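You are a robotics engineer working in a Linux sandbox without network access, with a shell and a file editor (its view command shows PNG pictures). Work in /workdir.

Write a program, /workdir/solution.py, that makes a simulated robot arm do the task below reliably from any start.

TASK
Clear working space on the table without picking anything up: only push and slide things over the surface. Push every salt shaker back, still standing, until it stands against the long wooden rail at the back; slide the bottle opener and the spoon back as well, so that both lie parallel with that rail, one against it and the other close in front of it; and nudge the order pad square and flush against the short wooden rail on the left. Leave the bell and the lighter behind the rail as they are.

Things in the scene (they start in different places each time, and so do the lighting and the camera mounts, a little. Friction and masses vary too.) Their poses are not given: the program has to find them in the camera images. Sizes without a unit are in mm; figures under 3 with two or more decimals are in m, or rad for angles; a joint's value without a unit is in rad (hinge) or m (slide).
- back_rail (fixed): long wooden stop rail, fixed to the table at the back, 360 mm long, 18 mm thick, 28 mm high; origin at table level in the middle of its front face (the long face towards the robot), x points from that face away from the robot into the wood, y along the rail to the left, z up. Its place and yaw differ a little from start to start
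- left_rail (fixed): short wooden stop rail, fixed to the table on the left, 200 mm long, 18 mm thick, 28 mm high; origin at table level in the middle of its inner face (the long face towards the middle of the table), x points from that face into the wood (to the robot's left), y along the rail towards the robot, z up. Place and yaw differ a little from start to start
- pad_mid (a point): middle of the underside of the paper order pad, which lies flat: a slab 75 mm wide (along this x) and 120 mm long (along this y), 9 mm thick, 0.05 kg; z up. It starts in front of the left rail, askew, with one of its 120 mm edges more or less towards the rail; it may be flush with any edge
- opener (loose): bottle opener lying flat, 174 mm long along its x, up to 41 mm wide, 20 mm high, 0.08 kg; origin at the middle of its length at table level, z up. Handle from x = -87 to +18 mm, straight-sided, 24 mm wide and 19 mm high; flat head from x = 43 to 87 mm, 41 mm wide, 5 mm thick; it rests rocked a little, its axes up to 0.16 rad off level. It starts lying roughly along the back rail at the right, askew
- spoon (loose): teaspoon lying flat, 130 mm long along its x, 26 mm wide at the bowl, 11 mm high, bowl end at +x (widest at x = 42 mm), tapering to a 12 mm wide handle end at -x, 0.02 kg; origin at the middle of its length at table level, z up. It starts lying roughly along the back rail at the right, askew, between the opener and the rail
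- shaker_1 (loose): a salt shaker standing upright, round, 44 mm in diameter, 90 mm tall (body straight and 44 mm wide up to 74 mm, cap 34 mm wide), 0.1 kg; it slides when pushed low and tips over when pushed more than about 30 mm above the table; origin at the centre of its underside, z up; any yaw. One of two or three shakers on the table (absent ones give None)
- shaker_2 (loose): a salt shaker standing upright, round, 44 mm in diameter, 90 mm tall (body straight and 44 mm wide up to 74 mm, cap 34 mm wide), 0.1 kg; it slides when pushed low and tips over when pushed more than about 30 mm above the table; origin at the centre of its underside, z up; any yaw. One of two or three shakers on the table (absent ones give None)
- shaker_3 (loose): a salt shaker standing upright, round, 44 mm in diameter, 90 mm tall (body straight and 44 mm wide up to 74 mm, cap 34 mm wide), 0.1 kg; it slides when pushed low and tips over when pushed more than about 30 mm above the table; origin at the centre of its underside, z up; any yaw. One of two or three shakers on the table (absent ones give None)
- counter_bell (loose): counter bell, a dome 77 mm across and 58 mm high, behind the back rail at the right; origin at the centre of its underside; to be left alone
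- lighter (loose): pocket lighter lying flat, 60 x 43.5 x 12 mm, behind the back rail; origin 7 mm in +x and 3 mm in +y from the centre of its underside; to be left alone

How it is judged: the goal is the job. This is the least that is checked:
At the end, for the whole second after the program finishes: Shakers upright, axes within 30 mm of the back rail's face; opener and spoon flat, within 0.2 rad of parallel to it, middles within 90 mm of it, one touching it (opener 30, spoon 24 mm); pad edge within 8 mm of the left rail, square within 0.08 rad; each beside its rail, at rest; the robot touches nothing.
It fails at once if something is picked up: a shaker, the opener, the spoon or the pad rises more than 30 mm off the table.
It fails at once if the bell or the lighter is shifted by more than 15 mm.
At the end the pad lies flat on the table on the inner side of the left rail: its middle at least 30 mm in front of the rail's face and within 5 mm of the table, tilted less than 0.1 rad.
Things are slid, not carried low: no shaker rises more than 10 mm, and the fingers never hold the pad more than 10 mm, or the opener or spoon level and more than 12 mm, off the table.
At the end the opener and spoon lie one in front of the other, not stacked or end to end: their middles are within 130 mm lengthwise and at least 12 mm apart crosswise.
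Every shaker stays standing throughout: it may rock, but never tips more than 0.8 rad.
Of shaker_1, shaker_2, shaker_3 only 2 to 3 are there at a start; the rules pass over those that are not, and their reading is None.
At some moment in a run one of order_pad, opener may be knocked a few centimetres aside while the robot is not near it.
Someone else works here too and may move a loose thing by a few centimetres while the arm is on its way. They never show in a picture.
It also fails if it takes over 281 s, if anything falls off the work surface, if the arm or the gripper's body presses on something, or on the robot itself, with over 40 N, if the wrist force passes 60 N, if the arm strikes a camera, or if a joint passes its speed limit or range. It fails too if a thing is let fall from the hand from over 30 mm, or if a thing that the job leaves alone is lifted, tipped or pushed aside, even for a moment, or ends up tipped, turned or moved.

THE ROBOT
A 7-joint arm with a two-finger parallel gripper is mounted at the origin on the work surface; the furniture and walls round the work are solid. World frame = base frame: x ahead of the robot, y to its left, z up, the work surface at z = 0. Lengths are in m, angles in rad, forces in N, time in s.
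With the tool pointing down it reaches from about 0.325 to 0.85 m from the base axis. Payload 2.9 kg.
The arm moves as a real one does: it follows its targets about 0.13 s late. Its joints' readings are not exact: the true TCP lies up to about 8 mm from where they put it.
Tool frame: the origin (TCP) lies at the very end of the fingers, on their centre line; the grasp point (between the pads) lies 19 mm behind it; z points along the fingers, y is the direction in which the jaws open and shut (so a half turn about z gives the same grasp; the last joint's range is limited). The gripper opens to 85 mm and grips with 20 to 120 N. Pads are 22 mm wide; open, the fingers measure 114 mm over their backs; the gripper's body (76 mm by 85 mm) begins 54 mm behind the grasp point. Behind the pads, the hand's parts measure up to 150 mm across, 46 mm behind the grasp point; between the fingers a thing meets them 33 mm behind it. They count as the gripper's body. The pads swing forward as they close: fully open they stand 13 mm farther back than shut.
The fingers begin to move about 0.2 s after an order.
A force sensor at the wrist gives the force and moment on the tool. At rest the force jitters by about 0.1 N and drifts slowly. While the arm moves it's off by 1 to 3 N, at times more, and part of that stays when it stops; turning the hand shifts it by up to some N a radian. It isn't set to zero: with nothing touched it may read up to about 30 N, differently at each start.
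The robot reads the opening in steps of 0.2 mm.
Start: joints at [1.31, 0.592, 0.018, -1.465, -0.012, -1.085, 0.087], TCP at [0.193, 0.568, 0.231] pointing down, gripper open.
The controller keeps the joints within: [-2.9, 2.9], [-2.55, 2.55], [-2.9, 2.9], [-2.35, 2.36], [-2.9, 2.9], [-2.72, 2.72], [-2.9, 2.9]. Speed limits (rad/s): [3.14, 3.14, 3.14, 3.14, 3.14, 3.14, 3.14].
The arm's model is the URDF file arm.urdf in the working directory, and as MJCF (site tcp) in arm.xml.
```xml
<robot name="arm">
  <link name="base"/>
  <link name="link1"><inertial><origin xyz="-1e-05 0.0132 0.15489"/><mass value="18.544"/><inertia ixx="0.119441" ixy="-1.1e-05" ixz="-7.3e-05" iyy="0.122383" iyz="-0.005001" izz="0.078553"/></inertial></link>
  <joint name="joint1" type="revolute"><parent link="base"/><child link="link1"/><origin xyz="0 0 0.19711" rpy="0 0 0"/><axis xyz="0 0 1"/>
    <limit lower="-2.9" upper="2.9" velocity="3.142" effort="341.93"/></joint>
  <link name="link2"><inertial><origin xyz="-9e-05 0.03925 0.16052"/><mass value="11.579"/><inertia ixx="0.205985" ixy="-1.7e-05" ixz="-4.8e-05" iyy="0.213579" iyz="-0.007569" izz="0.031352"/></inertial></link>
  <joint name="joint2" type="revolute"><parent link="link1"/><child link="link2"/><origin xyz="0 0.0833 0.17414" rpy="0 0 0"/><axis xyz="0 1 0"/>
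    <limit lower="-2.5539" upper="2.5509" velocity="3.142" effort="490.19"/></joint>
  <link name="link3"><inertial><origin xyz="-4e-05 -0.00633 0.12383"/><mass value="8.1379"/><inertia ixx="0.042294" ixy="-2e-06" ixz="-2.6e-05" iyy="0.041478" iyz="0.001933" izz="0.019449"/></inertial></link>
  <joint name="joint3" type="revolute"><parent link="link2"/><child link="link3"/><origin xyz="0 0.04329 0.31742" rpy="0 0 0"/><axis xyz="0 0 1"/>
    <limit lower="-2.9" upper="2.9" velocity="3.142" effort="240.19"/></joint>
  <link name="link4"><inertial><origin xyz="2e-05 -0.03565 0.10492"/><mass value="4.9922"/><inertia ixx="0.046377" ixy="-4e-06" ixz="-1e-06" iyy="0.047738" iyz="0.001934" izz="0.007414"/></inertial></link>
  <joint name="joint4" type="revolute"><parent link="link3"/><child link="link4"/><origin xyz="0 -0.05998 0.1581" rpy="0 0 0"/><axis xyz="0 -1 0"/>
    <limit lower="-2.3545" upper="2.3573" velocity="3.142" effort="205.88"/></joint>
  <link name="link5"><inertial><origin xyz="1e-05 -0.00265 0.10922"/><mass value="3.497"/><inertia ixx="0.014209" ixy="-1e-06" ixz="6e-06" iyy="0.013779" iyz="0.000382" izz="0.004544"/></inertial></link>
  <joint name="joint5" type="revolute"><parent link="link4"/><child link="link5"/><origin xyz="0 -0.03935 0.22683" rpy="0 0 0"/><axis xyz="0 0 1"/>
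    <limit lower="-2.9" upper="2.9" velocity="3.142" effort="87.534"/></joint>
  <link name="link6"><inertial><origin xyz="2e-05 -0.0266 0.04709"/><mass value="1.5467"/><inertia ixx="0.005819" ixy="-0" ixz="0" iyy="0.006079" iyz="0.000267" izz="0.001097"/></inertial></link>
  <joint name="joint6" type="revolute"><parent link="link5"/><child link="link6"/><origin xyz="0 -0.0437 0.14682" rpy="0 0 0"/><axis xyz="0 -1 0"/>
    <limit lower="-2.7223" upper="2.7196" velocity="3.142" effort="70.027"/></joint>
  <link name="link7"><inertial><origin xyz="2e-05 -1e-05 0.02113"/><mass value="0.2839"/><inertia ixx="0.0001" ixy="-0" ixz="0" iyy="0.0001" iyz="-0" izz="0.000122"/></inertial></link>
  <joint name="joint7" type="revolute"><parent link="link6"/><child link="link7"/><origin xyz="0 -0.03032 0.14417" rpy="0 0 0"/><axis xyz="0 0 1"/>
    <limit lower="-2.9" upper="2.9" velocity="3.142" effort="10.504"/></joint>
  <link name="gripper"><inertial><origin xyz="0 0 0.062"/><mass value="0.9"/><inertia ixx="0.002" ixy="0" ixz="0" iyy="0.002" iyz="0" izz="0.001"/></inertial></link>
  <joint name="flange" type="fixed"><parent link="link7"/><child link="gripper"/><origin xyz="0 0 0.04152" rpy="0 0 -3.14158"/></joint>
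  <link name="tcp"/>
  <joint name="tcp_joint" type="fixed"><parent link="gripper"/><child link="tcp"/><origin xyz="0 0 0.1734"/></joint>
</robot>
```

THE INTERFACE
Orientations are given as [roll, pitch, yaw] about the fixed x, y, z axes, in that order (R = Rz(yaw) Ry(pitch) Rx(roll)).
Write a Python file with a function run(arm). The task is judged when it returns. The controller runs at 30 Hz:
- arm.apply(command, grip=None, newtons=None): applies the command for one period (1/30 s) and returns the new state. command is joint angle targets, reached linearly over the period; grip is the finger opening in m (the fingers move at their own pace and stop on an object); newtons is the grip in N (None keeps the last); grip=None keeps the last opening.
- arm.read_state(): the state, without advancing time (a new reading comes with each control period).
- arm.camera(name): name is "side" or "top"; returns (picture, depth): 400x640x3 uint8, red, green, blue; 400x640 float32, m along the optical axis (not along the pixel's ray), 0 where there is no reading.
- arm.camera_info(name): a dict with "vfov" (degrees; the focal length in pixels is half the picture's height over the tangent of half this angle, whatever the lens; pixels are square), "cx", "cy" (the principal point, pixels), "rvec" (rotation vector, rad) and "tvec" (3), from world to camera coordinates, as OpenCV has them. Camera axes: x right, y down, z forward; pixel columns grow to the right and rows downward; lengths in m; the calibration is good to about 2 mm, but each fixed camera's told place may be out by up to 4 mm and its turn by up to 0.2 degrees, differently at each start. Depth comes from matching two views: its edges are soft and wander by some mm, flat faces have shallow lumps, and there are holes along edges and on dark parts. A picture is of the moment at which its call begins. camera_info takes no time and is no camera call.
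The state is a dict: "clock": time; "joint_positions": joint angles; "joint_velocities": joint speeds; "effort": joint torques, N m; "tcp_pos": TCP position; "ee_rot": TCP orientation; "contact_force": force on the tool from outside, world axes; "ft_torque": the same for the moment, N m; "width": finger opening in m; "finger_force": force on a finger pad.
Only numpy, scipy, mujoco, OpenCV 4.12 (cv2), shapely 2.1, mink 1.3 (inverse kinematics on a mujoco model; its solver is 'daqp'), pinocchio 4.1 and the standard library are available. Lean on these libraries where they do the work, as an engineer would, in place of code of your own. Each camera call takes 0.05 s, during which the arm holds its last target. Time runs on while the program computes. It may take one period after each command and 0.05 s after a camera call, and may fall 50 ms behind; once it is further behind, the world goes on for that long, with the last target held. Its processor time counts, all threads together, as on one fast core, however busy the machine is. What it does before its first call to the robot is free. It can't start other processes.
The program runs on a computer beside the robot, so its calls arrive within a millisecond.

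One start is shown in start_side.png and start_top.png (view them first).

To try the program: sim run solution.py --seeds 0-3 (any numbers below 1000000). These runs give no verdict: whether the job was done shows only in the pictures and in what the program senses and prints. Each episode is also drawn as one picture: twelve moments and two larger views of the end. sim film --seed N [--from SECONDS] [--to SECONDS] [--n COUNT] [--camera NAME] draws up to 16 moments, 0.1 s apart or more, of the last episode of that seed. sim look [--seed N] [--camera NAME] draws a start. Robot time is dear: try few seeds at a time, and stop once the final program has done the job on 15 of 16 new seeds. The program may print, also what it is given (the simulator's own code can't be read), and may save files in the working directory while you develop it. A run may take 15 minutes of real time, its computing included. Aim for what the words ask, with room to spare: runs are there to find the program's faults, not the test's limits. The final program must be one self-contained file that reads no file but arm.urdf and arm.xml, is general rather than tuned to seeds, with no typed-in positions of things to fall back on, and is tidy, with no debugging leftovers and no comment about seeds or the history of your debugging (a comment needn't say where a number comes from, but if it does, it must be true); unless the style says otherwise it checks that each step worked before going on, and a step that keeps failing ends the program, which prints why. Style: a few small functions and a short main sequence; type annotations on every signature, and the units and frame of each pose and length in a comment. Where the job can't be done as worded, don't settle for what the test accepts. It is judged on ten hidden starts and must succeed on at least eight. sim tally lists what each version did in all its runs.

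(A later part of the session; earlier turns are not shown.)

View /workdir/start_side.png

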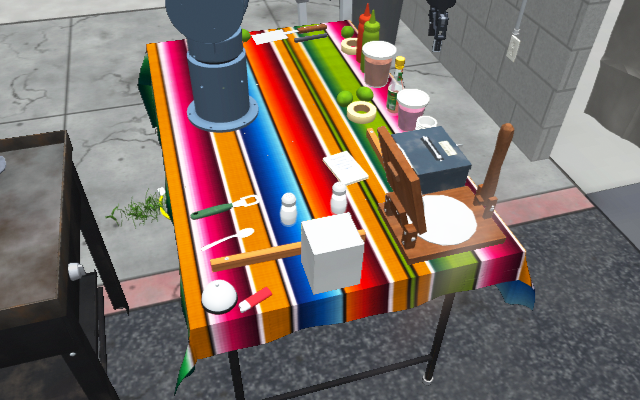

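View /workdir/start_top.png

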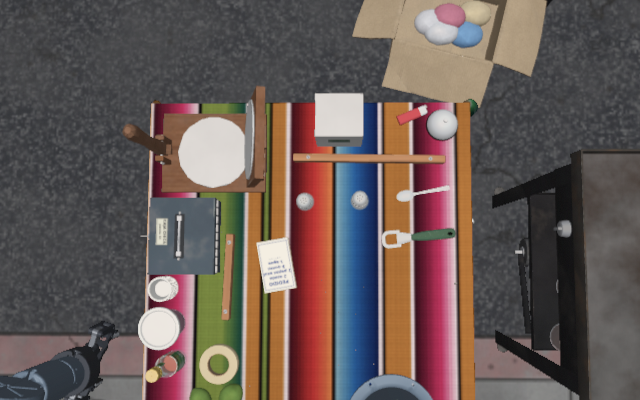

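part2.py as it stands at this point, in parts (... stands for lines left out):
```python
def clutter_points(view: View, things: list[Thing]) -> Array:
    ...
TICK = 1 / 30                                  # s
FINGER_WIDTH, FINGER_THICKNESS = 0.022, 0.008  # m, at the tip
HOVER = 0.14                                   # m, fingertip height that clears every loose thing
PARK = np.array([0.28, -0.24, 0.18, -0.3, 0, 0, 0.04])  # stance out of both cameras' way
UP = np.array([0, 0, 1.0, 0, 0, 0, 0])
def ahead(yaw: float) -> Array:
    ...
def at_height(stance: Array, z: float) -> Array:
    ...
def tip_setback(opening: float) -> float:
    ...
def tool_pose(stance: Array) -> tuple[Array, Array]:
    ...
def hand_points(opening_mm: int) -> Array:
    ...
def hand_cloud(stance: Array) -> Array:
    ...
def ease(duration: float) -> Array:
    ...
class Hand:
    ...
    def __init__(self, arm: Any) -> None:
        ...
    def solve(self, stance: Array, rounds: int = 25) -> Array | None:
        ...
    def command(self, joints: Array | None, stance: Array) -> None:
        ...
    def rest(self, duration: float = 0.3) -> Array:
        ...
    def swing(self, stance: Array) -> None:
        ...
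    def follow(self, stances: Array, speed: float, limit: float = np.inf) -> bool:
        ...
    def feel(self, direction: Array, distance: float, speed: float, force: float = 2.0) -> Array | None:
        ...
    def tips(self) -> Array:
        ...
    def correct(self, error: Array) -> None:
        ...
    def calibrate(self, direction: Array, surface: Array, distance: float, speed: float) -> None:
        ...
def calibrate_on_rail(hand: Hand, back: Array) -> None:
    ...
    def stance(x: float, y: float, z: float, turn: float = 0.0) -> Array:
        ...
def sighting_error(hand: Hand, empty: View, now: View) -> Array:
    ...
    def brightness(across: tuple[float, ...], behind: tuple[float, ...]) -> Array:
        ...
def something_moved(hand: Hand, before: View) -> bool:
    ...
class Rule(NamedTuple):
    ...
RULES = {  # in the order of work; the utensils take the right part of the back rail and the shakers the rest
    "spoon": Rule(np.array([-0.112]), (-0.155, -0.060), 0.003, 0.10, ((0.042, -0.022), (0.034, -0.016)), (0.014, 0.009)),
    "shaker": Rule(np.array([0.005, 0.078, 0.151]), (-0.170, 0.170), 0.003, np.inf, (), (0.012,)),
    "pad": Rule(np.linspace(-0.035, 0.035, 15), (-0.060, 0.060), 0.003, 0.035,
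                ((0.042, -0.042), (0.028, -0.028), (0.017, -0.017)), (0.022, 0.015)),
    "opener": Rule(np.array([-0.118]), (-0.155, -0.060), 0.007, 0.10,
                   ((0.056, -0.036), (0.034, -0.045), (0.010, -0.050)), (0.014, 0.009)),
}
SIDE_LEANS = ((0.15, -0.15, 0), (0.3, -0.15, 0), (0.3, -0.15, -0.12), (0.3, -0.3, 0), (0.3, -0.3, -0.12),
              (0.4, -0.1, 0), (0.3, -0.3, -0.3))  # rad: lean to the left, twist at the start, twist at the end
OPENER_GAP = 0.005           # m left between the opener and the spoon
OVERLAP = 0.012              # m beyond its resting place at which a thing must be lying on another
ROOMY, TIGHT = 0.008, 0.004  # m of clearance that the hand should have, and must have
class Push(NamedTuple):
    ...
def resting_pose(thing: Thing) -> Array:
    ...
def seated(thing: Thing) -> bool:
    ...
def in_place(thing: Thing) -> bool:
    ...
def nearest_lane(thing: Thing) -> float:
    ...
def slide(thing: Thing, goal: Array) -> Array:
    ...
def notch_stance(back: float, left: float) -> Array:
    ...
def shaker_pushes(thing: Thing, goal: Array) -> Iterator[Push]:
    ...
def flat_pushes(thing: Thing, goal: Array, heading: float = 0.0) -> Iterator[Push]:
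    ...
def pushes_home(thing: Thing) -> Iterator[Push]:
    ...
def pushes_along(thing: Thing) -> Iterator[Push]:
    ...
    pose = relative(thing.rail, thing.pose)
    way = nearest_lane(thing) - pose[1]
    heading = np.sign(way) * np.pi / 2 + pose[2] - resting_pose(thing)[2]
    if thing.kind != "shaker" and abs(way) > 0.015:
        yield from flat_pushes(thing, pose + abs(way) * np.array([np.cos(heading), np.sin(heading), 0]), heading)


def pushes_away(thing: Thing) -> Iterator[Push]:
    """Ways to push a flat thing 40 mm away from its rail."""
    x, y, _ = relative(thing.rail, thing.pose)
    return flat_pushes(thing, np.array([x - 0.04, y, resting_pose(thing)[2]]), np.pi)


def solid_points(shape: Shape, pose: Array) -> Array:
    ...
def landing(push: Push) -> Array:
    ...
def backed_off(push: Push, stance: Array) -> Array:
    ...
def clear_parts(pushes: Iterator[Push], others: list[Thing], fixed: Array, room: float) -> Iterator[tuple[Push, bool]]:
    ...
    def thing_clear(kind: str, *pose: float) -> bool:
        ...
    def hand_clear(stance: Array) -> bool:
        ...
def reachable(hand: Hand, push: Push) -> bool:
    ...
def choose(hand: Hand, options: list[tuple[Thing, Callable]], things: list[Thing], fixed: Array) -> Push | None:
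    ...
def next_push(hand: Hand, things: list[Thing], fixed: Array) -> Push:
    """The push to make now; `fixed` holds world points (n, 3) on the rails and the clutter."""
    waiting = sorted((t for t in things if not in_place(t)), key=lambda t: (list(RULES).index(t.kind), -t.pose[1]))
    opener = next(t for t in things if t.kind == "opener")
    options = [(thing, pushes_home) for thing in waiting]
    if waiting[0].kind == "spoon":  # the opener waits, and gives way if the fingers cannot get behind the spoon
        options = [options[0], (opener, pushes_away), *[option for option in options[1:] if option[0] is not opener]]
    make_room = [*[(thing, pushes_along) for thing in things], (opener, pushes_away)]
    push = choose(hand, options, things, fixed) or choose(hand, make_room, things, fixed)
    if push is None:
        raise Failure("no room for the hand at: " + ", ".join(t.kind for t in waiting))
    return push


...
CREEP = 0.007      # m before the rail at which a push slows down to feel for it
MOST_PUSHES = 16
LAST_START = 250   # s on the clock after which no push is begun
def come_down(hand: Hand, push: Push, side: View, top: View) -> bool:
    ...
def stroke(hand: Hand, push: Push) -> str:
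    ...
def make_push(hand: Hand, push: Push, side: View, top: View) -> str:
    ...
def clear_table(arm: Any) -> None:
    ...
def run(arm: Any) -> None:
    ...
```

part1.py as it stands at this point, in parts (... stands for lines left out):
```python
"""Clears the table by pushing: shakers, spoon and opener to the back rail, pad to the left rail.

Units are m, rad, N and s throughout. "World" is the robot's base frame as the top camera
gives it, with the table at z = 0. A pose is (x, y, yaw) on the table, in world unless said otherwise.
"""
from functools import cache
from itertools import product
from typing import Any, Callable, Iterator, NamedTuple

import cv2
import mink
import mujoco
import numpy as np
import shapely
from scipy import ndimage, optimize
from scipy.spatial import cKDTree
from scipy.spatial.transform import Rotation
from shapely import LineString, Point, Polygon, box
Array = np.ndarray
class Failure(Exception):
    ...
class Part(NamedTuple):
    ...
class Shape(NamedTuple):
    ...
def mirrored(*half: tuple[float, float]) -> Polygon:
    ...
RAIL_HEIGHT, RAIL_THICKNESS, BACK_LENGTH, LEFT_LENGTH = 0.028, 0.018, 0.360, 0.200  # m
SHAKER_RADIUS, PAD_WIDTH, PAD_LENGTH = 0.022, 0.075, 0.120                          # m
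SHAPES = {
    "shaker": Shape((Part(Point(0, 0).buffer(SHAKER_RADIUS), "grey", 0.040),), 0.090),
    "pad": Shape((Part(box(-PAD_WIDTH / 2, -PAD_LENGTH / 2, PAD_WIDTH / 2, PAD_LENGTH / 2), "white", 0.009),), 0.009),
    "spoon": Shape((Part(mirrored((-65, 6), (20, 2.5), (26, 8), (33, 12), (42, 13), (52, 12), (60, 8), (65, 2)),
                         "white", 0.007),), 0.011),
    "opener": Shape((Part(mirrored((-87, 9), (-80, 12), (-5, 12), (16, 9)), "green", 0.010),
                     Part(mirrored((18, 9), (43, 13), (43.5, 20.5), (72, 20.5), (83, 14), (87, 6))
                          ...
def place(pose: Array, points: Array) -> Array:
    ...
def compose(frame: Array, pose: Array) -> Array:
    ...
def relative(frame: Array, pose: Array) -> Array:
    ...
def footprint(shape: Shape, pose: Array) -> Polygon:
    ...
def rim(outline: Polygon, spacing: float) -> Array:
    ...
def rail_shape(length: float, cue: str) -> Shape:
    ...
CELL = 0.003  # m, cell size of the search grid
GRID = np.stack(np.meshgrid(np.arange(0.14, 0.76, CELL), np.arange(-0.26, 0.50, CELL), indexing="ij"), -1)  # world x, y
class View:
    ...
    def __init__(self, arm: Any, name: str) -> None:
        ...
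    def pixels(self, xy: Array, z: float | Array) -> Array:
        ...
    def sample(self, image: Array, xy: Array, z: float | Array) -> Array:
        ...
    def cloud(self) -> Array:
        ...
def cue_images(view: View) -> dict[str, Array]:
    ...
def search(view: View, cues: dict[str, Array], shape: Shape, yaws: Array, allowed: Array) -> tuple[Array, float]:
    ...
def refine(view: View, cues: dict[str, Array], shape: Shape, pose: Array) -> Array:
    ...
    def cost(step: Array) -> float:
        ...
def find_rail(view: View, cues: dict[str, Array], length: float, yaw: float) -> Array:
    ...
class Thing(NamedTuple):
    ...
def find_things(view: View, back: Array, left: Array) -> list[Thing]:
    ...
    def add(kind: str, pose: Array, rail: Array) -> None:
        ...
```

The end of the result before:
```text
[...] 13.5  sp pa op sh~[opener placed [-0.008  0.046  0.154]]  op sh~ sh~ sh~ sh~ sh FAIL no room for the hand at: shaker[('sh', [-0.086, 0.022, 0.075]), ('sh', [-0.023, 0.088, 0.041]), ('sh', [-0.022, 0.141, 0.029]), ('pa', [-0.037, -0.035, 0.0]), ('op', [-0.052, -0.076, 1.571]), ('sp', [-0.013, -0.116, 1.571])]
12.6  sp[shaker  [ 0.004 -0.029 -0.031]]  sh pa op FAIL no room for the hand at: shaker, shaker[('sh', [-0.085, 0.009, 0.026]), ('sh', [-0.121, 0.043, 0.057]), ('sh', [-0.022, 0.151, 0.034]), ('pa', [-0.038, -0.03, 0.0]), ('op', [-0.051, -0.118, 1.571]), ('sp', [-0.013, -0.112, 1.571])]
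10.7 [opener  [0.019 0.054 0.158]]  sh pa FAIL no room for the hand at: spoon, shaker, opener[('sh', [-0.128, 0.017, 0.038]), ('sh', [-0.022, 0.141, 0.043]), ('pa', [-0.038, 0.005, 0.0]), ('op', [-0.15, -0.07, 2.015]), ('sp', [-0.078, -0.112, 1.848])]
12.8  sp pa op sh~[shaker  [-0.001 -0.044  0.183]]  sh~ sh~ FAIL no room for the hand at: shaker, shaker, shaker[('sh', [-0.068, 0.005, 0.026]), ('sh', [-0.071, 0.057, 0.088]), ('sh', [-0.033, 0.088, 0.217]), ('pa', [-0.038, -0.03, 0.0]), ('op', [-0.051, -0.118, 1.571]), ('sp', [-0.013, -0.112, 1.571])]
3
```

```bash
cd /workdir; python - <<'E'
s=open('part2.py').read()
s=s.replace('''def pushes_away(''','''def pushes_aside(thing: Thing, neighbours: list[Thing]) -> Iterator[Push]:
    """Ways to push a shaker slantwise, away from the one of `neighbours` that stands nearest along the rail."""
    pose, limit = relative(thing.rail, thing.pose), RULES["shaker"].lanes[[0, -1]] + [-0.02, 0.01]
    apart = min((pose[1] - relative(t.rail, t.pose)[1] for t in neighbours), key=abs)
    for heading, way in product(np.sign(apart) * np.array([0.7, 1.1, 1.5]), (0.035, 0.020)):
        goal = pose + way * np.array([np.cos(heading), np.sin(heading), 0])
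        if abs(apart) < 0.07 and limit[0] < goal[1] < limit[1] and goal[0] < -SHAKER_RADIUS - 0.005:
            yield from (push._replace(to_rail=False) for push in shaker_pushes(thing, goal))


def pushes_away(''')
s=s.replace('''    make_room = [*[(thing, pushes_along) for thing in things], (opener, pushes_away)]
''','''    shakers = [t for t in things if t.kind == "shaker"]
    make_room = [*[(t, partial(pushes_aside, neighbours=[s for s in shakers if s is not t])) for t in shakers],
                 *[(t, pushes_along) for t in things], (opener, pushes_away)]
''')
open('part2.py','w').write(s)
E
sed -i 's/import cache/import cache, partial/' part1.py
cat part1.py part2.py dbg.py > dev.py; sim run dev.py --seeds 0,2,3,7 > r; cat r;export OMP_NUM_THREADS=1;  python t2.py "[2,5,6,8]" > o; grep FAIL o | sed 's/([48] [^)]*)//g'
```

```text
seed 0: ran (211.4 s, 26.12 s of it while the program computed)
  peaks (forces smoothed over 0.04 s; joint_speed as a share of its limit): {'wrist_N': 12.8, 'joint_speed': 0.45}; upsets: ['order_pad knocked at 50.9 s']
  printed:
    log 088997
        op 99.8 -135 -0.153 | pa 59.2 7 -0.469 | sh 112.4 12 0.000 | sh 80.9 78 0.000 | sh 80.4 150 0.000 | sp 48.7 -118 0.000
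        calib [-0. -0. -1.] 2.0
        calib [ 1. -0.  0.] -8.4
        calib [0. 1. 0.] -2.6
        op 100.0 -135 -0.153 | pa 59.2 7 -0.470 | sh 112.4 12 0.000 | sh 80.9 78 0.000 | sh 80.4 150 0.000 | sp 48.7 -118 -0.000
        plan spoon [ 0.525 -0.053  0.002  0.083  0.     0.     0.057] 0.014 0.008 goal [  -0. -112.    0.]
        calib [-0. -0. -1.] -0.6
        felt at 3.0
    33 s, spoon: felt the rail
        op 100.0 -135 -0.153 | pa 59.2 7 -0.469 | sh 112.4 11 0.000 | sh 80.9 78 0.000 | sh 80.3 150 0.000 | sp -2.9 -109 0.067
        plan pad [0.332 0.249 0.002 1.124 0.    0.    0.076] 0.022 0.008 goal [0. 5. 0.]
        calib [-0. -0. -1.] -0.6
        felt at -6.3
    50 s, pad: felt the rail
        op 100.0 -135 -0.153 | pa 0.1 62 -0.002 | sh 112.4 11 0.000 | sh 80.9 78 0.000 | sh 80.4 150 0.000 | sp -2.9 -109 0.068
        plan pad [0.232 0.339 0.004 0.02  0.    0.    0.026] 0.022 0.008 goal [-0.2 35.  -0. ]
    65 s, pad: pushed
        op 100.0 -135 -0.153 | pa 0.9 40 0.014 | sh 112.4 12 0.000 | sh 80.9 78 0.000 | sh 80.3 150 0.000 | sp -2.9 -109 0.067
        plan opener [ 0.428 -0.062  0.002 -0.111  0.     0.     0.084] 0.014 0.008 goal [   0. -118.    0.]
        calib [-0. -0. -1.] 0.3
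    84 s, opener: pushed
        op 1.2 -117 0.006 | pa 0.9 40 0.014 | sh 112.4 12 0.000 | sh 80.9 78 0.000 | sh 80.4 150 0.000 | sp -2.9 -109 0.068
        plan shaker [ 0.489  0.213  0.022 -0.35   0.54   0.3    0.028] 0.012 0.008 goal [-26.8 137.4   0. ]
        sight [-4.5  6.5] 0.77
    97 s, shaker: pushed
        op 1.2 -117 0.006 | pa 0.9 40 0.014 | sh 112.4 12 0.000 | sh 80.9 78 0.000 | sh 30.3 139 0.000 | sp -2.9 -109 0.067
        plan shaker [ 0.484  0.136  0.022 -0.106  0.54   0.3    0.028] 0.012 0.008 goal [-32.4  89.9   0. ]
        sight [-5.   6.5] 0.79
    112 s, shaker: pushed
        op 1.2 -117 0.006 | pa 0.9 40 0.014 | sh 112.4 12 0.000 | sh 35.1 90 0.000 | sh 30.2 139 0.000 | sp -2.9 -109 0.068
        plan shaker [ 0.45   0.073  0.018 -0.2    0.45   0.15   0.028] 0.012 0.008 goal [-7.5  5.4  0. ]
        sight [-3.   5.5] 0.87
    129 s, shaker: pushed
        op 1.2 -117 0.007 | pa 0.9 40 0.014 | sh 10.7 8 0.000 | sh 35.0 90 0.000 | sh 30.2 139 0.000 | sp -2.9 -109 0.068
        plan shaker [ 0.551  0.062  0.016 -0.05   0.54   0.     0.028] 0.012 0.008 goal [-0.  5.  0.]
        sight [-2.  5.] 0.9
        felt at 4.5
    143 s, shaker: felt the rail
        op 1.2 -117 0.006 | pa 0.9 40 0.014 | sh 1.4 7 0.000 | sh 35.0 90 0.000 | sh 30.2 139 0.000 | sp -2.9 -109 0.068
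        plan shaker [ 0.531  0.146  0.019 -0.082  0.54  -0.15   0.028] 0.012 0.008 goal [-18.7  84.4   0. ]
        sight [-3.   5.5] 0.84
    155 s, shaker: pushed
        op 1.2 -117 0.007 | pa 0.9 40 0.014 | sh 1.5 7 0.000 | sh 21.8 84 0.000 | sh 30.2 139 0.000 | sp -2.9 -109 0.068
        plan shaker [ 0.538  0.193  0.019 -0.013  0.54   0.15   0.028] 0.012 0.008 goal [ -6.  147.6   0. ]
        sight [-5.  7.] 0.9
    168 s, shaker: pushed
        op 1.2 -117 0.006 | pa 0.9 40 0.014 | sh 1.4 7 0.000 | sh 21.8 84 0.000 | sh 8.8 149 0.000 | sp -2.9 -109 0.068
        plan shaker [ 0.544  0.138  0.016 -0.05   0.54   0.     0.028] 0.012 0.008 goal [ 0. 78.  0.]
        sight [-4.5  6. ] 0.82
        felt at 3.8
    182 s, shaker: felt the rail
        op 1.2 -117 0.006 | pa 0.9 40 0.014 | sh 1.3 7 0.000 | sh 3.0 78 0.000 | sh 8.8 149 0.000 | sp -2.9 -109 0.068
        plan shaker [ 0.56   0.2    0.019  0.1    0.54  -0.15   0.028] 0.012 0.008 goal [  0. 151.   0.]
        sight [-3.5  5.5] 0.87
        felt at 5.0
    194 s, shaker: felt the rail
        op 1.2 -117 0.006 | pa 0.9 40 0.014 | sh 1.4 7 0.000 | sh 3.0 78 0.000 | sh 3.2 154 -0.000 | sp -2.9 -109 0.067
        plan shaker [ 0.566  0.208  0.019 -0.087  0.54  -0.15   0.028] 0.012 0.008 goal [  0.  153.1   0. ]
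        sight [-4.5  6. ] 0.81
        felt at 4.3
    207 s, shaker: felt the rail
        op 1.2 -117 0.006 | pa 0.9 40 0.014 | sh 1.4 7 0.000 | sh 3.0 78 0.000 | sh 2.9 156 -0.000 | sp -2.9 -109 0.068
    Done: everything is in place.
seed 2: ran (169.26 s, 19.94 s of it while the program computed)
  peaks (forces smoothed over 0.04 s; joint_speed as a share of its limit): {'wrist_N': 11.6, 'joint_speed': 0.45}; upsets: ['order_pad was moved 19 mm at 39.0 s', 'opener knocked at 55.0 s']
  printed:
    log 733004
        op 106.7 -128 0.113 | pa 71.9 8 -0.275 | sh 85.0 14 0.000 | sh 90.5 80 0.000 | sh 107.5 144 -0.000 | sp 40.8 -115 -0.151
        calib [-0. -0. -1.] 1.9
        calib [ 1. -0.  0.] -9.6
        calib [0. 1. 0.] -4.2
        op 106.7 -128 0.114 | pa 71.9 8 -0.274 | sh 85.2 14 0.000 | sh 90.4 80 0.000 | sh 107.4 144 0.000 | sp 40.8 -115 -0.151
        plan spoon [ 0.529 -0.047  0.002 -0.057  0.     0.     0.057] 0.014 0.008 goal [   0. -112.    0.]
        calib [-0. -0. -1.] -0.5
        felt at 2.9
    33 s, spoon: felt the rail
        op 106.7 -128 0.113 | pa 71.9 8 -0.274 | sh 85.1 14 0.000 | sh 90.4 80 0.000 | sh 107.5 144 -0.000 | sp -2.6 -112 0.063
        plan pad [0.322 0.234 0.002 1.251 0.    0.    0.076] 0.022 0.008 goal [-0. 10.  0.]
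        changed px 149
    40 s, pad: something moved first
        op 106.7 -128 0.114 | pa 80.2 -9 -0.268 | sh 85.0 14 0.000 | sh 90.4 80 0.000 | sh 107.5 144 0.000 | sp -2.6 -112 0.063
        plan pad [0.339 0.225 0.002 1.258 0.    0.    0.076] 0.022 0.008 goal [  0. -10.   0.]
        calib [-0. -0. -1.] -0.8
        felt at -5.1
    58 s, pad: felt the rail
        op 139.6 -94 0.184 | pa 0.5 -8 0.003 | sh 85.1 14 0.000 | sh 90.4 80 0.000 | sh 107.4 144 0.000 | sp -2.6 -112 0.063
        plan opener [ 0.381 -0.025  0.002  0.236  0.     0.     0.084] 0.014 0.008 goal [  -0. -118.    0.]
        calib [-0. -0. -1.] 0.0
    78 s, opener: pushed
        op 1.4 -118 0.008 | pa 0.5 -8 0.002 | sh 85.1 14 0.000 | sh 90.4 80 0.000 | sh 107.4 144 0.000 | sp -2.6 -112 0.062
        plan shaker [ 0.453  0.206  0.022 -0.19   0.54   0.3    0.028] 0.012 0.008 goal [-14.3 150.    0. ]
        sight [-6.5  6. ] 0.81
    93 s, shaker: pushed
        op 1.4 -118 0.008 | pa 0.5 -8 0.003 | sh 85.1 14 0.000 | sh 90.4 80 0.000 | sh 16.8 152 0.000 | sp -2.6 -112 0.062
        plan shaker [ 0.468  0.141  0.019 -0.147  0.54   0.15   0.028] 0.012 0.008 goal [-18.1  94.5   0. ]
        sight [-5.5  5. ] 0.82
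    109 s, shaker: pushed
        op 1.4 -118 0.008 | pa 0.5 -8 0.002 | sh 85.1 14 0.000 | sh 20.4 95 0.000 | sh 16.7 152 0.000 | sp -2.6 -112 0.063
        plan shaker [ 0.47   0.076  0.019 -0.19   0.54   0.15   0.028] 0.012 0.008 goal [-0.  5.  0.]
        sight [-5.  5.] 0.91
        felt at 3.0
    125 s, shaker: felt the rail
        op 1.4 -118 0.008 | pa 0.5 -8 0.002 | sh 1.7 6 0.000 | sh 20.4 95 0.000 | sh 16.7 152 0.000 | sp -2.6 -112 0.063
        plan shaker [ 0.538  0.152  0.019 -0.077  0.54  -0.15   0.028] 0.012 0.008 goal [-0.  88.2  0. ]
        sight [-4.5  4.5] 0.84
        felt at 4.1
    138 s, shaker: felt the rail
        op 1.4 -118 0.008 | pa 0.5 -8 0.002 | sh 1.7 6 0.000 | sh 2.2 90 0.000 | sh 16.7 152 0.000 | sp -2.6 -112 0.063
        plan shaker [ 0.544  0.208  0.016 -0.04   0.54   0.     0.028] 0.012 0.008 goal [  0. 151.   0.]
        sight [-6.   5.5] 0.81
        felt at 3.8
    151 s, shaker: felt the rail
        op 1.4 -118 0.008 | pa 0.5 -8 0.002 | sh 1.4 6 0.000 | sh 2.3 90 0.000 | sh 3.1 155 -0.000 | sp -2.6 -112 0.063
        plan shaker [ 0.558  0.211  0.016 -0.077  0.54   0.     0.028] 0.012 0.008 goal [ -0.  153.7   0. ]
        sight [-5.5  5.5] 0.83
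        felt at 4.2
    165 s, shaker: felt the rail
        op 1.4 -118 0.008 | pa 0.5 -8 0.002 | sh 1.5 6 0.000 | sh 2.2 90 0.000 | sh 2.4 159 -0.000 | sp -2.6 -112 0.063
    Done: everything is in place.
seed 3: ran (138.58 s, 8.52 s of it while the program computed)
  peaks (forces smoothed over 0.04 s; joint_speed as a share of its limit): {'wrist_N': 14.03, 'joint_speed': 0.45}; upsets: ['order_pad was moved 25 mm at 1.9 s', 'opener knocked at 34.5 s']
  printed:
    log 784319
        op 109.0 -120 0.256 | pa 94.4 -32 0.055 | sh 103.8 25 0.000 | sh 47.1 87 -0.000 | sp 51.2 -112 -0.138
        calib [-0. -0. -1.] 1.9
        calib [1. 0. 0.] -6.9
        calib [-0.  1.  0.] 1.0
        op 109.2 -120 0.256 | pa 73.3 -19 0.055 | sh 103.9 25 0.000 | sh 47.1 87 0.000 | sp 51.2 -112 -0.137
        plan spoon [ 0.517 -0.054  0.002  0.007  0.     0.     0.057] 0.014 0.008 goal [  -0. -112.    0.]
        calib [-0. -0. -1.] -0.5
        felt at 3.0
    34 s, spoon: felt the rail
        op 131.7 -50 0.281 | pa 73.3 -19 0.054 | sh 103.9 25 0.000 | sh 47.1 87 0.000 | sp -2.7 -112 0.063
        plan shaker [ 0.5    0.137  0.019 -0.139  0.38   0.3    0.028] 0.012 0.008 goal [ 0. 78.  0.]
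        sight [-5.   5.5] 0.69
        felt at 4.4
    47 s, shaker: felt the rail
        op 131.7 -50 0.281 | pa 73.3 -19 0.054 | sh 103.9 25 0.000 | sh -1.2 79 -0.000 | sp -2.7 -112 0.063
        plan pad [0.343 0.221 0.002 1.591 0.    0.    0.076] 0.022 0.008 goal [  0. -20.   0.]
        calib [-0. -0. -1.] -0.8
        felt at -4.6
    64 s, pad: felt the rail
        op 131.7 -50 0.281 | pa 0.3 -17 0.004 | sh 103.9 25 0.000 | sh -1.2 79 -0.000 | sp -2.7 -112 0.063
        plan shaker [ 0.449  0.084  0.015 -0.789  0.45   0.     0.028] 0.012 0.008 goal [-88.   -5.8   0. ]
        sight [-4.5  5.5] 0.87
    77 s, shaker: pushed
        op 131.7 -50 0.281 | pa 0.3 -17 0.004 | sh 90.1 -3 0.000 | sh -1.2 79 -0.000 | sp -2.7 -112 0.063
        plan shaker [ 0.458  0.046  0.016 -0.139  0.38   0.15   0.028] 0.012 0.008 goal [-0.  5.  0.]
        sight [-3.5  4.5] 0.8
        felt at 4.6
    93 s, shaker: felt the rail
        op 131.7 -50 0.282 | pa 0.3 -16 0.003 | sh 4.0 8 -0.000 | sh -1.2 79 -0.000 | sp -2.7 -112 0.063
        plan shaker [ 0.544  0.057  0.016 -0.026  0.54   0.     0.028] 0.012 0.008 goal [0.  6.8 0. ]
        sight [-3.   4.5] 0.88
        felt at 5.6
    105 s, shaker: felt the rail
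        op 131.7 -50 0.281 | pa 0.3 -17 0.004 | sh 3.0 9 0.000 | sh -1.2 79 -0.000 | sp -2.7 -112 0.063
        plan shaker [ 0.545  0.057  0.016 -0.026  0.54   0.     0.028] 0.012 0.008 goal [-0.   7.6  0. ]
        sight [-3.5  4. ] 0.83
        felt at 4.9
    118 s, shaker: felt the rail
        op 131.7 -50 0.281 | pa 0.3 -17 0.004 | sh 2.5 10 0.000 | sh -1.1 79 -0.000 | sp -2.7 -112 0.063
        plan opener [0.386 0.001 0.002 0.384 0.    0.    0.084] 0.014 0.008 goal [  0.  -96.6   0. ]
        calib [-0. -0. -1.] 0.1
    135 s, opener: pushed
        op 3.7 -92 0.023 | pa 0.3 -17 0.004 | sh 2.4 10 -0.000 | sh -1.2 79 -0.000 | sp -2.7 -112 0.063
    Done: everything is in place.
seed 7: ran (190.12 s, 22.08 s of it while the program computed)
  peaks (forces smoothed over 0.04 s; joint_speed as a share of its limit): {'wrist_N': 11.54, 'joint_speed': 0.45}; upsets: ['order_pad knocked at 31.2 s']
  printed:
    log 736087
        op 120.4 -136 0.052 | pa 82.4 -20 -0.235 | sh 100.5 7 0.000 | sh 115.6 73 0.000 | sh 76.6 142 0.000 | sp 49.6 -119 0.319
        calib [-0. -0. -1.] 1.9
        calib [ 1. -0.  0.] -5.6
        calib [0. 1. 0.] -4.3
        op 120.3 -136 0.050 | pa 82.4 -20 -0.235 | sh 100.7 7 0.000 | sh 115.6 73 0.000 | sh 76.7 142 0.000 | sp 49.6 -119 0.319
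        plan spoon [ 0.52  -0.05   0.002  0.431  0.     0.     0.057] 0.014 0.008 goal [  -0. -112.    0.]
        calib [-0. -0. -1.] -0.7
        felt at 2.2
    34 s, spoon: felt the rail
        op 120.3 -136 0.051 | pa 105.4 29 -0.234 | sh 100.7 7 0.000 | sh 115.6 73 0.000 | sh 76.7 142 0.000 | sp -2.6 -109 0.058
        plan pad [ 0.302  0.195  0.002  1.375 -0.08   0.     0.076] 0.022 0.008 goal [ 0. 30.  0.]
        calib [-0. -0. -1.] -0.5
        felt at -2.3
    53 s, pad: felt the rail
        op 120.3 -136 0.051 | pa 0.0 34 -0.005 | sh 100.7 7 0.000 | sh 115.6 73 0.000 | sh 76.7 142 0.000 | sp -2.6 -109 0.058
        plan opener [ 0.405 -0.062  0.002  0.12   0.     0.     0.084] 0.014 0.008 goal [  -0. -118.    0.]
        calib [-0. -0. -1.] 0.1
    72 s, opener: pushed
        op 0.7 -117 0.015 | pa 0.0 34 -0.004 | sh 100.7 7 0.000 | sh 115.6 73 0.000 | sh 76.6 142 0.000 | sp -2.6 -109 0.058
        plan shaker [ 0.484  0.207  0.019 -0.173  0.38   0.3    0.028] 0.012 0.008 goal [-10.2 132.4   0. ]
        sight [-6.  3.] 0.77
    88 s, shaker: pushed
        op 0.7 -117 0.015 | pa 0.0 34 -0.004 | sh 100.7 7 0.000 | sh 115.6 73 0.000 | sh 13.0 134 0.000 | sp -2.6 -109 0.058
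        plan shaker [ 0.443  0.139  0.022 -0.173  0.54   0.3    0.028] 0.012 0.008 goal [-15.4  86.    0. ]
        sight [-7.   3.5] 0.85
    105 s, shaker: pushed
        op 0.7 -117 0.015 | pa 0.0 34 -0.005 | sh 100.7 7 0.000 | sh 19.7 85 -0.000 | sh 13.0 134 0.000 | sp -2.6 -109 0.058
        plan shaker [ 0.457  0.073  0.018 -0.173  0.45   0.15   0.028] 0.012 0.008 goal [-6.7  5.1  0. ]
        sight [-5.   2.5] 0.9
    122 s, shaker: pushed
        op 0.7 -117 0.015 | pa 0.0 34 -0.004 | sh 8.2 8 -0.000 | sh 19.7 85 -0.000 | sh 13.0 134 0.000 | sp -2.6 -109 0.058
        plan shaker [ 0.539  0.147  0.019 -0.057  0.54  -0.15   0.028] 0.012 0.008 goal [-0. 78.  0.]
        sight [-4.5  2.5] 0.82
        felt at 4.0
    135 s, shaker: felt the rail
        op 0.7 -117 0.015 | pa 0.0 34 -0.005 | sh 8.2 8 -0.000 | sh 4.5 79 0.000 | sh 13.0 134 0.000 | sp -2.6 -109 0.058
        plan shaker [0.547 0.195 0.016 0.014 0.54  0.    0.028] 0.012 0.008 goal [  0.  138.9   0. ]
        sight [-6.   3.5] 0.93
        felt at 4.6
    148 s, shaker: felt the rail
        op 0.6 -117 0.015 | pa 0.0 34 -0.005 | sh 8.2 8 0.000 | sh 4.5 79 0.000 | sh 1.7 142 0.000 | sp -2.6 -109 0.058
        plan shaker [ 0.555  0.14   0.016 -0.023  0.54   0.     0.028] 0.012 0.008 goal [-0. 78.  0.]
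        sight [-5.5  3. ] 0.85
        felt at 4.2
    160 s, shaker: felt the rail
        op 0.7 -117 0.015 | pa 0.0 34 -0.004 | sh 8.3 8 0.000 | sh 3.4 80 0.000 | sh 1.6 142 0.000 | sp -2.6 -109 0.058
        plan shaker [ 0.556  0.141  0.016 -0.059  0.54   0.     0.028] 0.012 0.008 goal [-0.  78.4  0. ]
        sight [-5.5  3.5] 0.8
        felt at 4.8
    173 s, shaker: felt the rail
        op 0.7 -117 0.015 | pa 0.0 34 -0.005 | sh 8.1 8 0.000 | sh 2.2 79 0.000 | sh 1.7 142 0.000 | sp -2.6 -109 0.059
        plan shaker [ 0.549  0.069  0.016 -0.044  0.54   0.     0.028] 0.012 0.008 goal [0. 5. 0.]
        sight [-3.5  2. ] 0.89
        felt at 4.6
    186 s, shaker: felt the rail
        op 0.7 -117 0.015 | pa 0.0 34 -0.004 | sh 1.7 7 0.000 | sh 2.2 79 0.000 | sh 1.7 142 0.000 | sp -2.6 -109 0.058
    Done: everything is in place.
seed 0 drawn, picture: /workdir/pics/film_56_0.png
seed 2 drawn, picture: /workdir/pics/film_56_2.png
seed 3 drawn, picture: /workdir/pics/film_56_3.png
seed 7 drawn, picture: /workdir/pics/film_56_7.png
4 run
5.5  sp sh sh pa op[opener placed [-0.018  0.063  0.004]]  FAIL no room for the hand at: opener[('sh', [-0.022, 0.005, 0.068]), ('sh', [-0.022, 0.078, 0.065]), ('pa', [-0.037, 0.005, 0.0]), ('op', [-0.072, -0.056, 1.575]), ('sp', [-0.013, -0.112, 1.571])]
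13.5  sp pa op sh~[opener placed [-0.008  0.046  0.154]]  op sh~ sh~ sh~ sh~ sh FAIL no room for the hand at: shaker[('sh', [-0.086, 0.022, 0.075]), ('sh', [-0.023, 0.088, 0.041]), ('sh', [-0.022, 0.141, 0.029]), ('pa', [-0.037, -0.035, 0.0]), ('op', [-0.052, -0.076, 1.571]), ('sp', [-0.013, -0.116, 1.571])]
14.5 [opener  [0.    0.062 0.072]]  sp pa sh~ sh~ sh sh sh~ FAIL no room for the hand at: shaker, opener[('sh', [-0.022, 0.144, -0.028]), ('sh', [-0.022, 0.086, 0.007]), ('sh', [-0.107, 0.004, -0.021]), ('pa', [-0.038, 0.005, 0.0]), ('op', [-0.169, -0.053, 1.603]), ('sp', [-0.013, -0.112, 1.571])]
12.8  sp pa op sh~[shaker  [-0.001 -0.044  0.183]]  sh~ sh~ FAIL no room for the hand at: shaker, shaker, shaker[('sh', [-0.068, 0.005, 0.026]), ('sh', [-0.071, 0.057, 0.088]), ('sh', [-0.033, 0.088, 0.217]), ('pa', [-0.038, -0.03, 0.0]), ('op', [-0.051, -0.118, 1.571]), ('sp', [-0.013, -0.112, 1.571])]
```

```bash
cd /workdir; python - <<'E'
import pickle,numpy as np
np.set_printoptions(suppress=True,linewidth=200,precision=1)
for lg,a,b in ('736087',132.3,134.3),('784319',44.4,46.3):
  L=pickle.load(open(f'logs/{lg}.pk','rb'))[0]
  M=L[(L[:,0]>a)&(L[:,0]<b)]
  for r in M: print(round(r[0],2),r[1:4]*1e3,r[8:11]*1e3,r[11:14]-M[:5,11:14].mean(0),round(r[14]*1e3,1))
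E
```

```text
132.31 [560.5 139.2  19.7] [558.4 138.4  17.5] [-0.2 -0.   0.4] 27.9
132.34 [560.7 139.2  19.7] [558.6 138.3  17.5] [-0.3  0.2  0.2] 27.9
132.38 [561.  139.2  19.7] [558.9 138.4  17.6] [-0.1 -0.1 -0.1] 27.9
132.41 [561.2 139.2  19.7] [559.2 138.4  17.9] [ 0.1  0.1 -0.5] 27.9
132.44 [561.4 139.2  19.7] [559.7 138.5  18.3] [ 0.4 -0.2  0.1] 27.9
132.48 [561.7 139.2  19.7] [560.2 138.7  18.7] [ 0.1 -0.1 -0.1] 27.9
132.51 [561.9 139.2  19.7] [560.6 138.8  19. ] [0.  0.  0.1] 27.9
132.54 [562.1 139.2  19.7] [561.  138.8  19.2] [-0.1 -0.5  0. ] 27.9
132.57 [562.4 139.1  19.7] [561.3 138.9  19.5] [ 0.3 -0.4  0.1] 27.9
132.61 [562.6 139.1  19.7] [561.7 139.   19.6] [-0.1 -0.1 -0.4] 27.9
132.64 [562.8 139.1  19.7] [561.9 139.   19.7] [-0.  -0.3 -0.5] 27.9
132.68 [563.1 139.1  19.7] [562.2 139.   19.7] [-0.2 -0.4 -0.2] 27.9
132.71 [563.3 139.1  19.7] [562.3 139.   19.7] [-0.7 -0.3 -0.4] 27.9
132.74 [563.5 139.1  19.7] [562.4 139.   19.6] [-1.1 -0.2 -0.4] 27.9
132.78 [563.8 139.1  19.7] [562.5 138.9  19.5] [-1.3 -0.3 -0.4] 27.9
132.81 [564.  139.1  19.7] [562.7 138.9  19.4] [-1.7 -0.3 -0.4] 27.9
132.84 [564.2 139.1  19.7] [562.8 138.9  19.4] [-2.2 -0.2 -0.3] 27.9
132.88 [564.5 139.1  19.7] [562.9 138.8  19.3] [-2.8 -0.1 -0. ] 27.9
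132.91 [564.4 139.1  19.8] [563.  138.8  19.2] [-3.3  0.   0.1] 27.9
132.94 [564.2 139.1  19.9] [563.1 138.8  19.1] [-4.  -0.  -0.3] 27.9
132.98 [563.9 139.1  20.1] [563.1 138.8  19.1] [-4.5  0.3 -0.2] 27.9
133.01 [563.4 139.2  20.4] [563.2 138.7  19.1] [-4.7 -0.  -0.4] 27.9
133.04 [562.9 139.2  20.8] [563.2 138.8  19.2] [-4.6 -0.  -0.8] 27.9
133.07 [562.2 139.2  21.2] [563.2 138.9  19.3] [-5.  -0.2 -1. ] 27.9
133.11 [561.5 139.3  21.7] [563.2 138.9  19.5] [-5.5 -0.7 -1. ] 27.9
133.14 [560.7 139.3  22.3] [563.3 138.8  19.7] [-6.  -0.7 -1.2] 27.9
133.18 [559.8 139.4  22.9] [563.4 138.9  20.1] [-6.6 -0.9 -1.5] 27.9
133.21 [558.9 139.4  23.4] [563.4 138.9  20.4] [-7.1 -1.5 -1.2] 27.9
133.24 [558.  139.5  24. ] [563.5 139.   20.9] [-8.5 -1.7 -1.3] 27.9
133.28 [557.2 139.5  24.6] [563.6 139.2  21.4] [-7.8 -2.2 -1.6] 27.9
133.31 [556.3 139.6  25.2] [563.4 139.6  22. ] [-4.6 -2.3 -1. ] 27.9
133.34 [555.5 139.6  25.7] [563.1 140.4  22.7] [-1.7 -1.3 -0.6] 27.9
133.38 [554.8 139.7  26.2] [562.6 141.3  23.3] [ 1.1  0.2 -0.6] 27.9
133.41 [554.1 139.7  26.7] [561.4 141.6  23.7] [ 1.3  0.3 -0.5] 27.9
133.44 [553.5 139.7  27. ] [559.7 141.1  24.1] [-0.6 -0.5 -1.1] 27.9
133.48 [553.1 139.8  27.3] [557.9 140.4  24.6] [-1.2 -1.1 -1. ] 27.9
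133.51 [552.8 139.8  27.6] [556.3 139.7  25. ] [-1.4 -1.4 -0.5] 27.9
133.54 [552.6 139.8  27.7] [555.  139.3  25.5] [-0.1 -1.3 -0.3] 27.9
133.57 [552.5 139.8  27.7] [554.3 139.3  26.2] [ 0.6 -1.   0.7] 27.9
133.61 [552.5 139.8  28.1] [554.  139.6  26.8] [ 0.9 -0.8  0. ] 27.9
133.64 [552.5 139.8  29.1] [553.7 139.9  27.2] [ 0.9 -0.9  0.3] 27.9
133.68 [552.5 139.8  30.7] [553.3 140.   27.4] [ 0.1 -0.6 -0. ] 27.9
133.71 [552.5 139.8  32.9] [553.  140.1  27.5] [ 0.1 -0.1 -0.5] 27.9
133.74 [552.5 139.8  35.8] [552.9 140.2  28.1] [ 0.   0.3 -0.8] 27.9
133.78 [552.5 139.8  39.2] [553.2 140.4  29.3] [-0.5 -0.5 -0.6] 27.9
133.81 [552.5 139.8  43.1] [553.9 140.9  31.5] [-1.8 -1.2 -0.3] 27.9
133.84 [552.5 139.8  47.5] [554.8 141.4  34.3] [-0.6 -0.8 -0.3] 27.9
133.88 [552.5 139.8  52.4] [554.8 141.4  37.3] [-0.1  0.1 -0.7] 27.9
133.91 [552.5 139.8  57.6] [554.1 140.8  40.5] [-0.1 -0.1 -0.7] 27.9
133.94 [552.5 139.8  63.1] [553.4 140.3  44.3] [-1.2 -0.6 -0.7] 27.9
133.98 [552.5 139.8  68.9] [553.4 140.2  49.1] [-0.7 -0.6 -1.3] 27.9
134.01 [552.5 139.8  74.8] [553.8 140.3  54.4] [ 0.6  0.4 -2.1] 27.9
134.04 [552.5 139.8  80.8] [554.1 140.5  60.1] [ 0.8 -0.1 -1.7] 27.9
134.07 [552.5 139.8  86.9] [554.3 140.6  65.9] [ 0.9 -0.4 -1.1] 27.9
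134.11 [552.5 139.8  93. ] [554.4 140.6  72. ] [ 1.8 -1.3 -0.6] 27.9
134.14 [552.5 139.8  98.9] [554.5 140.6  78.1] [-0.  -0.1 -0.6] 27.9
134.18 [552.5 139.8 104.6] [554.3 140.5  84.3] [-0.1  1.  -0.5] 27.9
134.21 [552.5 139.8 110.2] [553.9 140.3  90.4] [-0.3 -0.7 -0.5] 27.9
134.24 [552.5 139.8 115.4] [553.4 140.   96.4] [ 1.2  0.3 -0.9] 27.9
134.28 [552.5 139.8 120.2] [552.7 139.6 102.2] [ 1.2 -1.2  0.6] 27.9
44.41 [543.4 127.8  20.7] [543.7 128.7  21.1] [ 0.2 -0.1  0.1] 27.9
44.44 [543.7 127.8  20.7] [544.  128.8  21.1] [ 0.1 -0.2  0.1] 27.9
44.48 [543.9 127.8  20.7] [544.4 128.9  21.1] [0.1 0.2 0.1] 27.9
44.51 [544.1 127.8  20.7] [544.7 128.9  21.2] [-0.1  0.2 -0.1] 27.9
44.54 [544.4 127.8  20.7] [545.  129.   21.2] [-0.3 -0.  -0.2] 27.9
44.58 [544.6 127.8  20.7] [545.3 129.1  21.2] [-0.2 -0.1  0. ] 27.9
44.61 [544.8 127.8  20.7] [545.6 129.2  21.3] [-0.1 -0.   0.2] 27.9
44.64 [545.1 127.8  20.7] [546.  129.3  21.3] [ 0.3 -0.  -0. ] 27.9
44.68 [545.3 127.8  20.7] [546.3 129.4  21.3] [-0.1 -0.2 -0.3] 27.9
44.71 [545.5 127.8  20.7] [546.4 129.3  21.3] [ 0.2 -0.1  0. ] 27.9
44.74 [545.8 127.8  20.7] [546.3 128.9  21.3] [-0.2 -0.2  0.2] 27.9
44.78 [546.  127.8  20.7] [546.2 128.5  21.3] [-0.1 -0.1  0. ] 27.9
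44.81 [546.2 127.8  20.7] [546.2 128.3  21.3] [ 0.4 -0.  -0.1] 27.9
44.84 [546.5 127.8  20.7] [546.5 128.2  21.3] [ 0.2  0.  -0.1] 27.9
44.88 [546.7 127.8  20.7] [546.7 128.2  21.4] [ 0.1 -0.  -0. ] 27.9
44.91 [546.9 127.8  20.7] [546.9 128.1  21.4] [-0.   0.2  0. ] 27.9
44.94 [547.2 127.8  20.7] [547.  128.1  21.4] [-0.1 -0.1 -0.2] 27.9
44.98 [547.4 127.8  20.7] [547.2 127.9  21.4] [-0.2  0.   0. ] 27.9
45.01 [547.6 127.8  20.7] [547.4 127.7  21.2] [-0.1  0.2  0.6] 27.9
45.04 [547.9 127.8  20.7] [547.5 127.6  21. ] [-0.2  0.4  0.3] 27.9
45.08 [548.1 127.8  20.7] [547.6 127.4  20.9] [-0.1  0.2  0.7] 27.9
45.11 [548.3 127.8  20.7] [547.8 127.3  20.9] [-0.1  0.1  0.4] 27.9
45.14 [548.6 127.8  20.7] [548.  127.2  20.9] [0.1 0.2 0.2] 27.9
45.18 [548.8 127.8  20.7] [548.2 127.2  20.9] [-0.1  0.1  0.3] 27.9
45.21 [549.  127.8  20.7] [548.4 127.1  20.9] [ 0.  -0.   0.4] 27.9
45.24 [549.3 127.8  20.7] [548.6 127.1  20.9] [ 0.1 -0.1  0.5] 27.9
45.28 [549.5 127.8  20.7] [548.9 127.1  21. ] [0.1 0.  0.2] 27.9
45.31 [549.7 127.8  20.7] [549.1 127.1  21. ] [ 0.1 -0.1  0.5] 27.9
45.34 [550.  127.8  20.7] [549.3 127.1  21. ] [-0.1  0.1  0.3] 27.9
45.38 [550.2 127.8  20.7] [549.6 127.1  21. ] [0.2 0.2 0.1] 27.9
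45.41 [550.4 127.8  20.7] [549.8 127.   21.1] [-0.   0.2  0.2] 27.9
45.44 [550.7 127.8  20.7] [550.1 127.   21.1] [0.1 0.2 0.2] 27.9
45.48 [550.9 127.8  20.7] [550.3 127.   21.1] [-0.1  0.2  0.3] 27.9
45.51 [551.1 127.9  20.7] [550.6 127.   21.1] [-0.3  0.4  0.1] 27.9
45.54 [551.4 127.9  20.7] [550.7 127.   21.1] [-0.6 -0.1  0. ] 27.9
45.58 [551.6 127.9  20.7] [550.9 126.9  21.1] [-1.3  0.1  0.2] 27.9
45.61 [551.8 127.9  20.7] [551.  126.9  21.1] [-2.1  0.6  0.1] 27.9
45.64 [552.1 127.9  20.7] [551.1 126.8  21.1] [-2.9  0.7  0.2] 27.9
45.68 [552.  127.9  20.8] [551.2 126.8  21. ] [-3.7  0.8  0.5] 27.9
45.71 [551.8 127.9  20.9] [551.3 126.7  21. ] [-4.5  1.1  0.6] 27.9
45.74 [551.5 127.9  21.1] [551.4 126.7  21. ] [-5.2  1.4  0.8] 27.9
45.78 [551.  128.   21.4] [551.5 126.6  21. ] [-5.6  1.5  0.7] 27.9
45.81 [550.5 128.   21.8] [551.4 126.7  21. ] [-5.   1.4  0.7] 27.9
45.84 [549.8 128.1  22.2] [551.4 126.7  21. ] [-5.   1.2  0.6] 27.9
45.88 [549.1 128.2  22.7] [551.4 126.7  21. ] [-5.1  1.3  0.7] 27.9
45.91 [548.3 128.3  23.3] [551.4 126.6  21. ] [-5.4  1.5  0.7] 27.9
45.94 [547.4 128.4  23.8] [551.4 126.7  21. ] [-5.3  1.6  0.7] 27.9
45.98 [546.6 128.5  24.4] [551.4 126.7  21. ] [-5.1  1.3  0.7] 27.9
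46.01 [545.7 128.6  25. ] [551.4 126.7  21. ] [-5.1  1.3  0.6] 27.9
46.04 [544.8 128.7  25.6] [551.4 126.7  21. ] [-4.6  1.   0.4] 27.9
46.08 [543.9 128.8  26.2] [551.2 126.8  21.1] [-2.2  1.1 -0.1] 27.9
46.11 [543.1 128.8  26.7] [550.6 126.9  21.2] [ 0.4  1.1 -0.3] 27.9
46.14 [542.4 128.9  27.2] [549.1 126.7  21.2] [ 0.8  0.5 -0.5] 27.9
46.18 [541.7 129.   27.7] [547.1 126.4  21.3] [ 0.2  0.3 -0.5] 27.9
46.21 [541.2 129.1  28. ] [545.4 126.4  21.8] [ 0.2 -0.   0.4] 27.9
46.24 [540.7 129.1  28.3] [544.  126.9  22.5] [-0.1  0.4  0.5] 27.9
46.28 [540.4 129.1  28.6] [542.8 127.5  23.4] [-0.5 -0.3  0.5] 27.9
```

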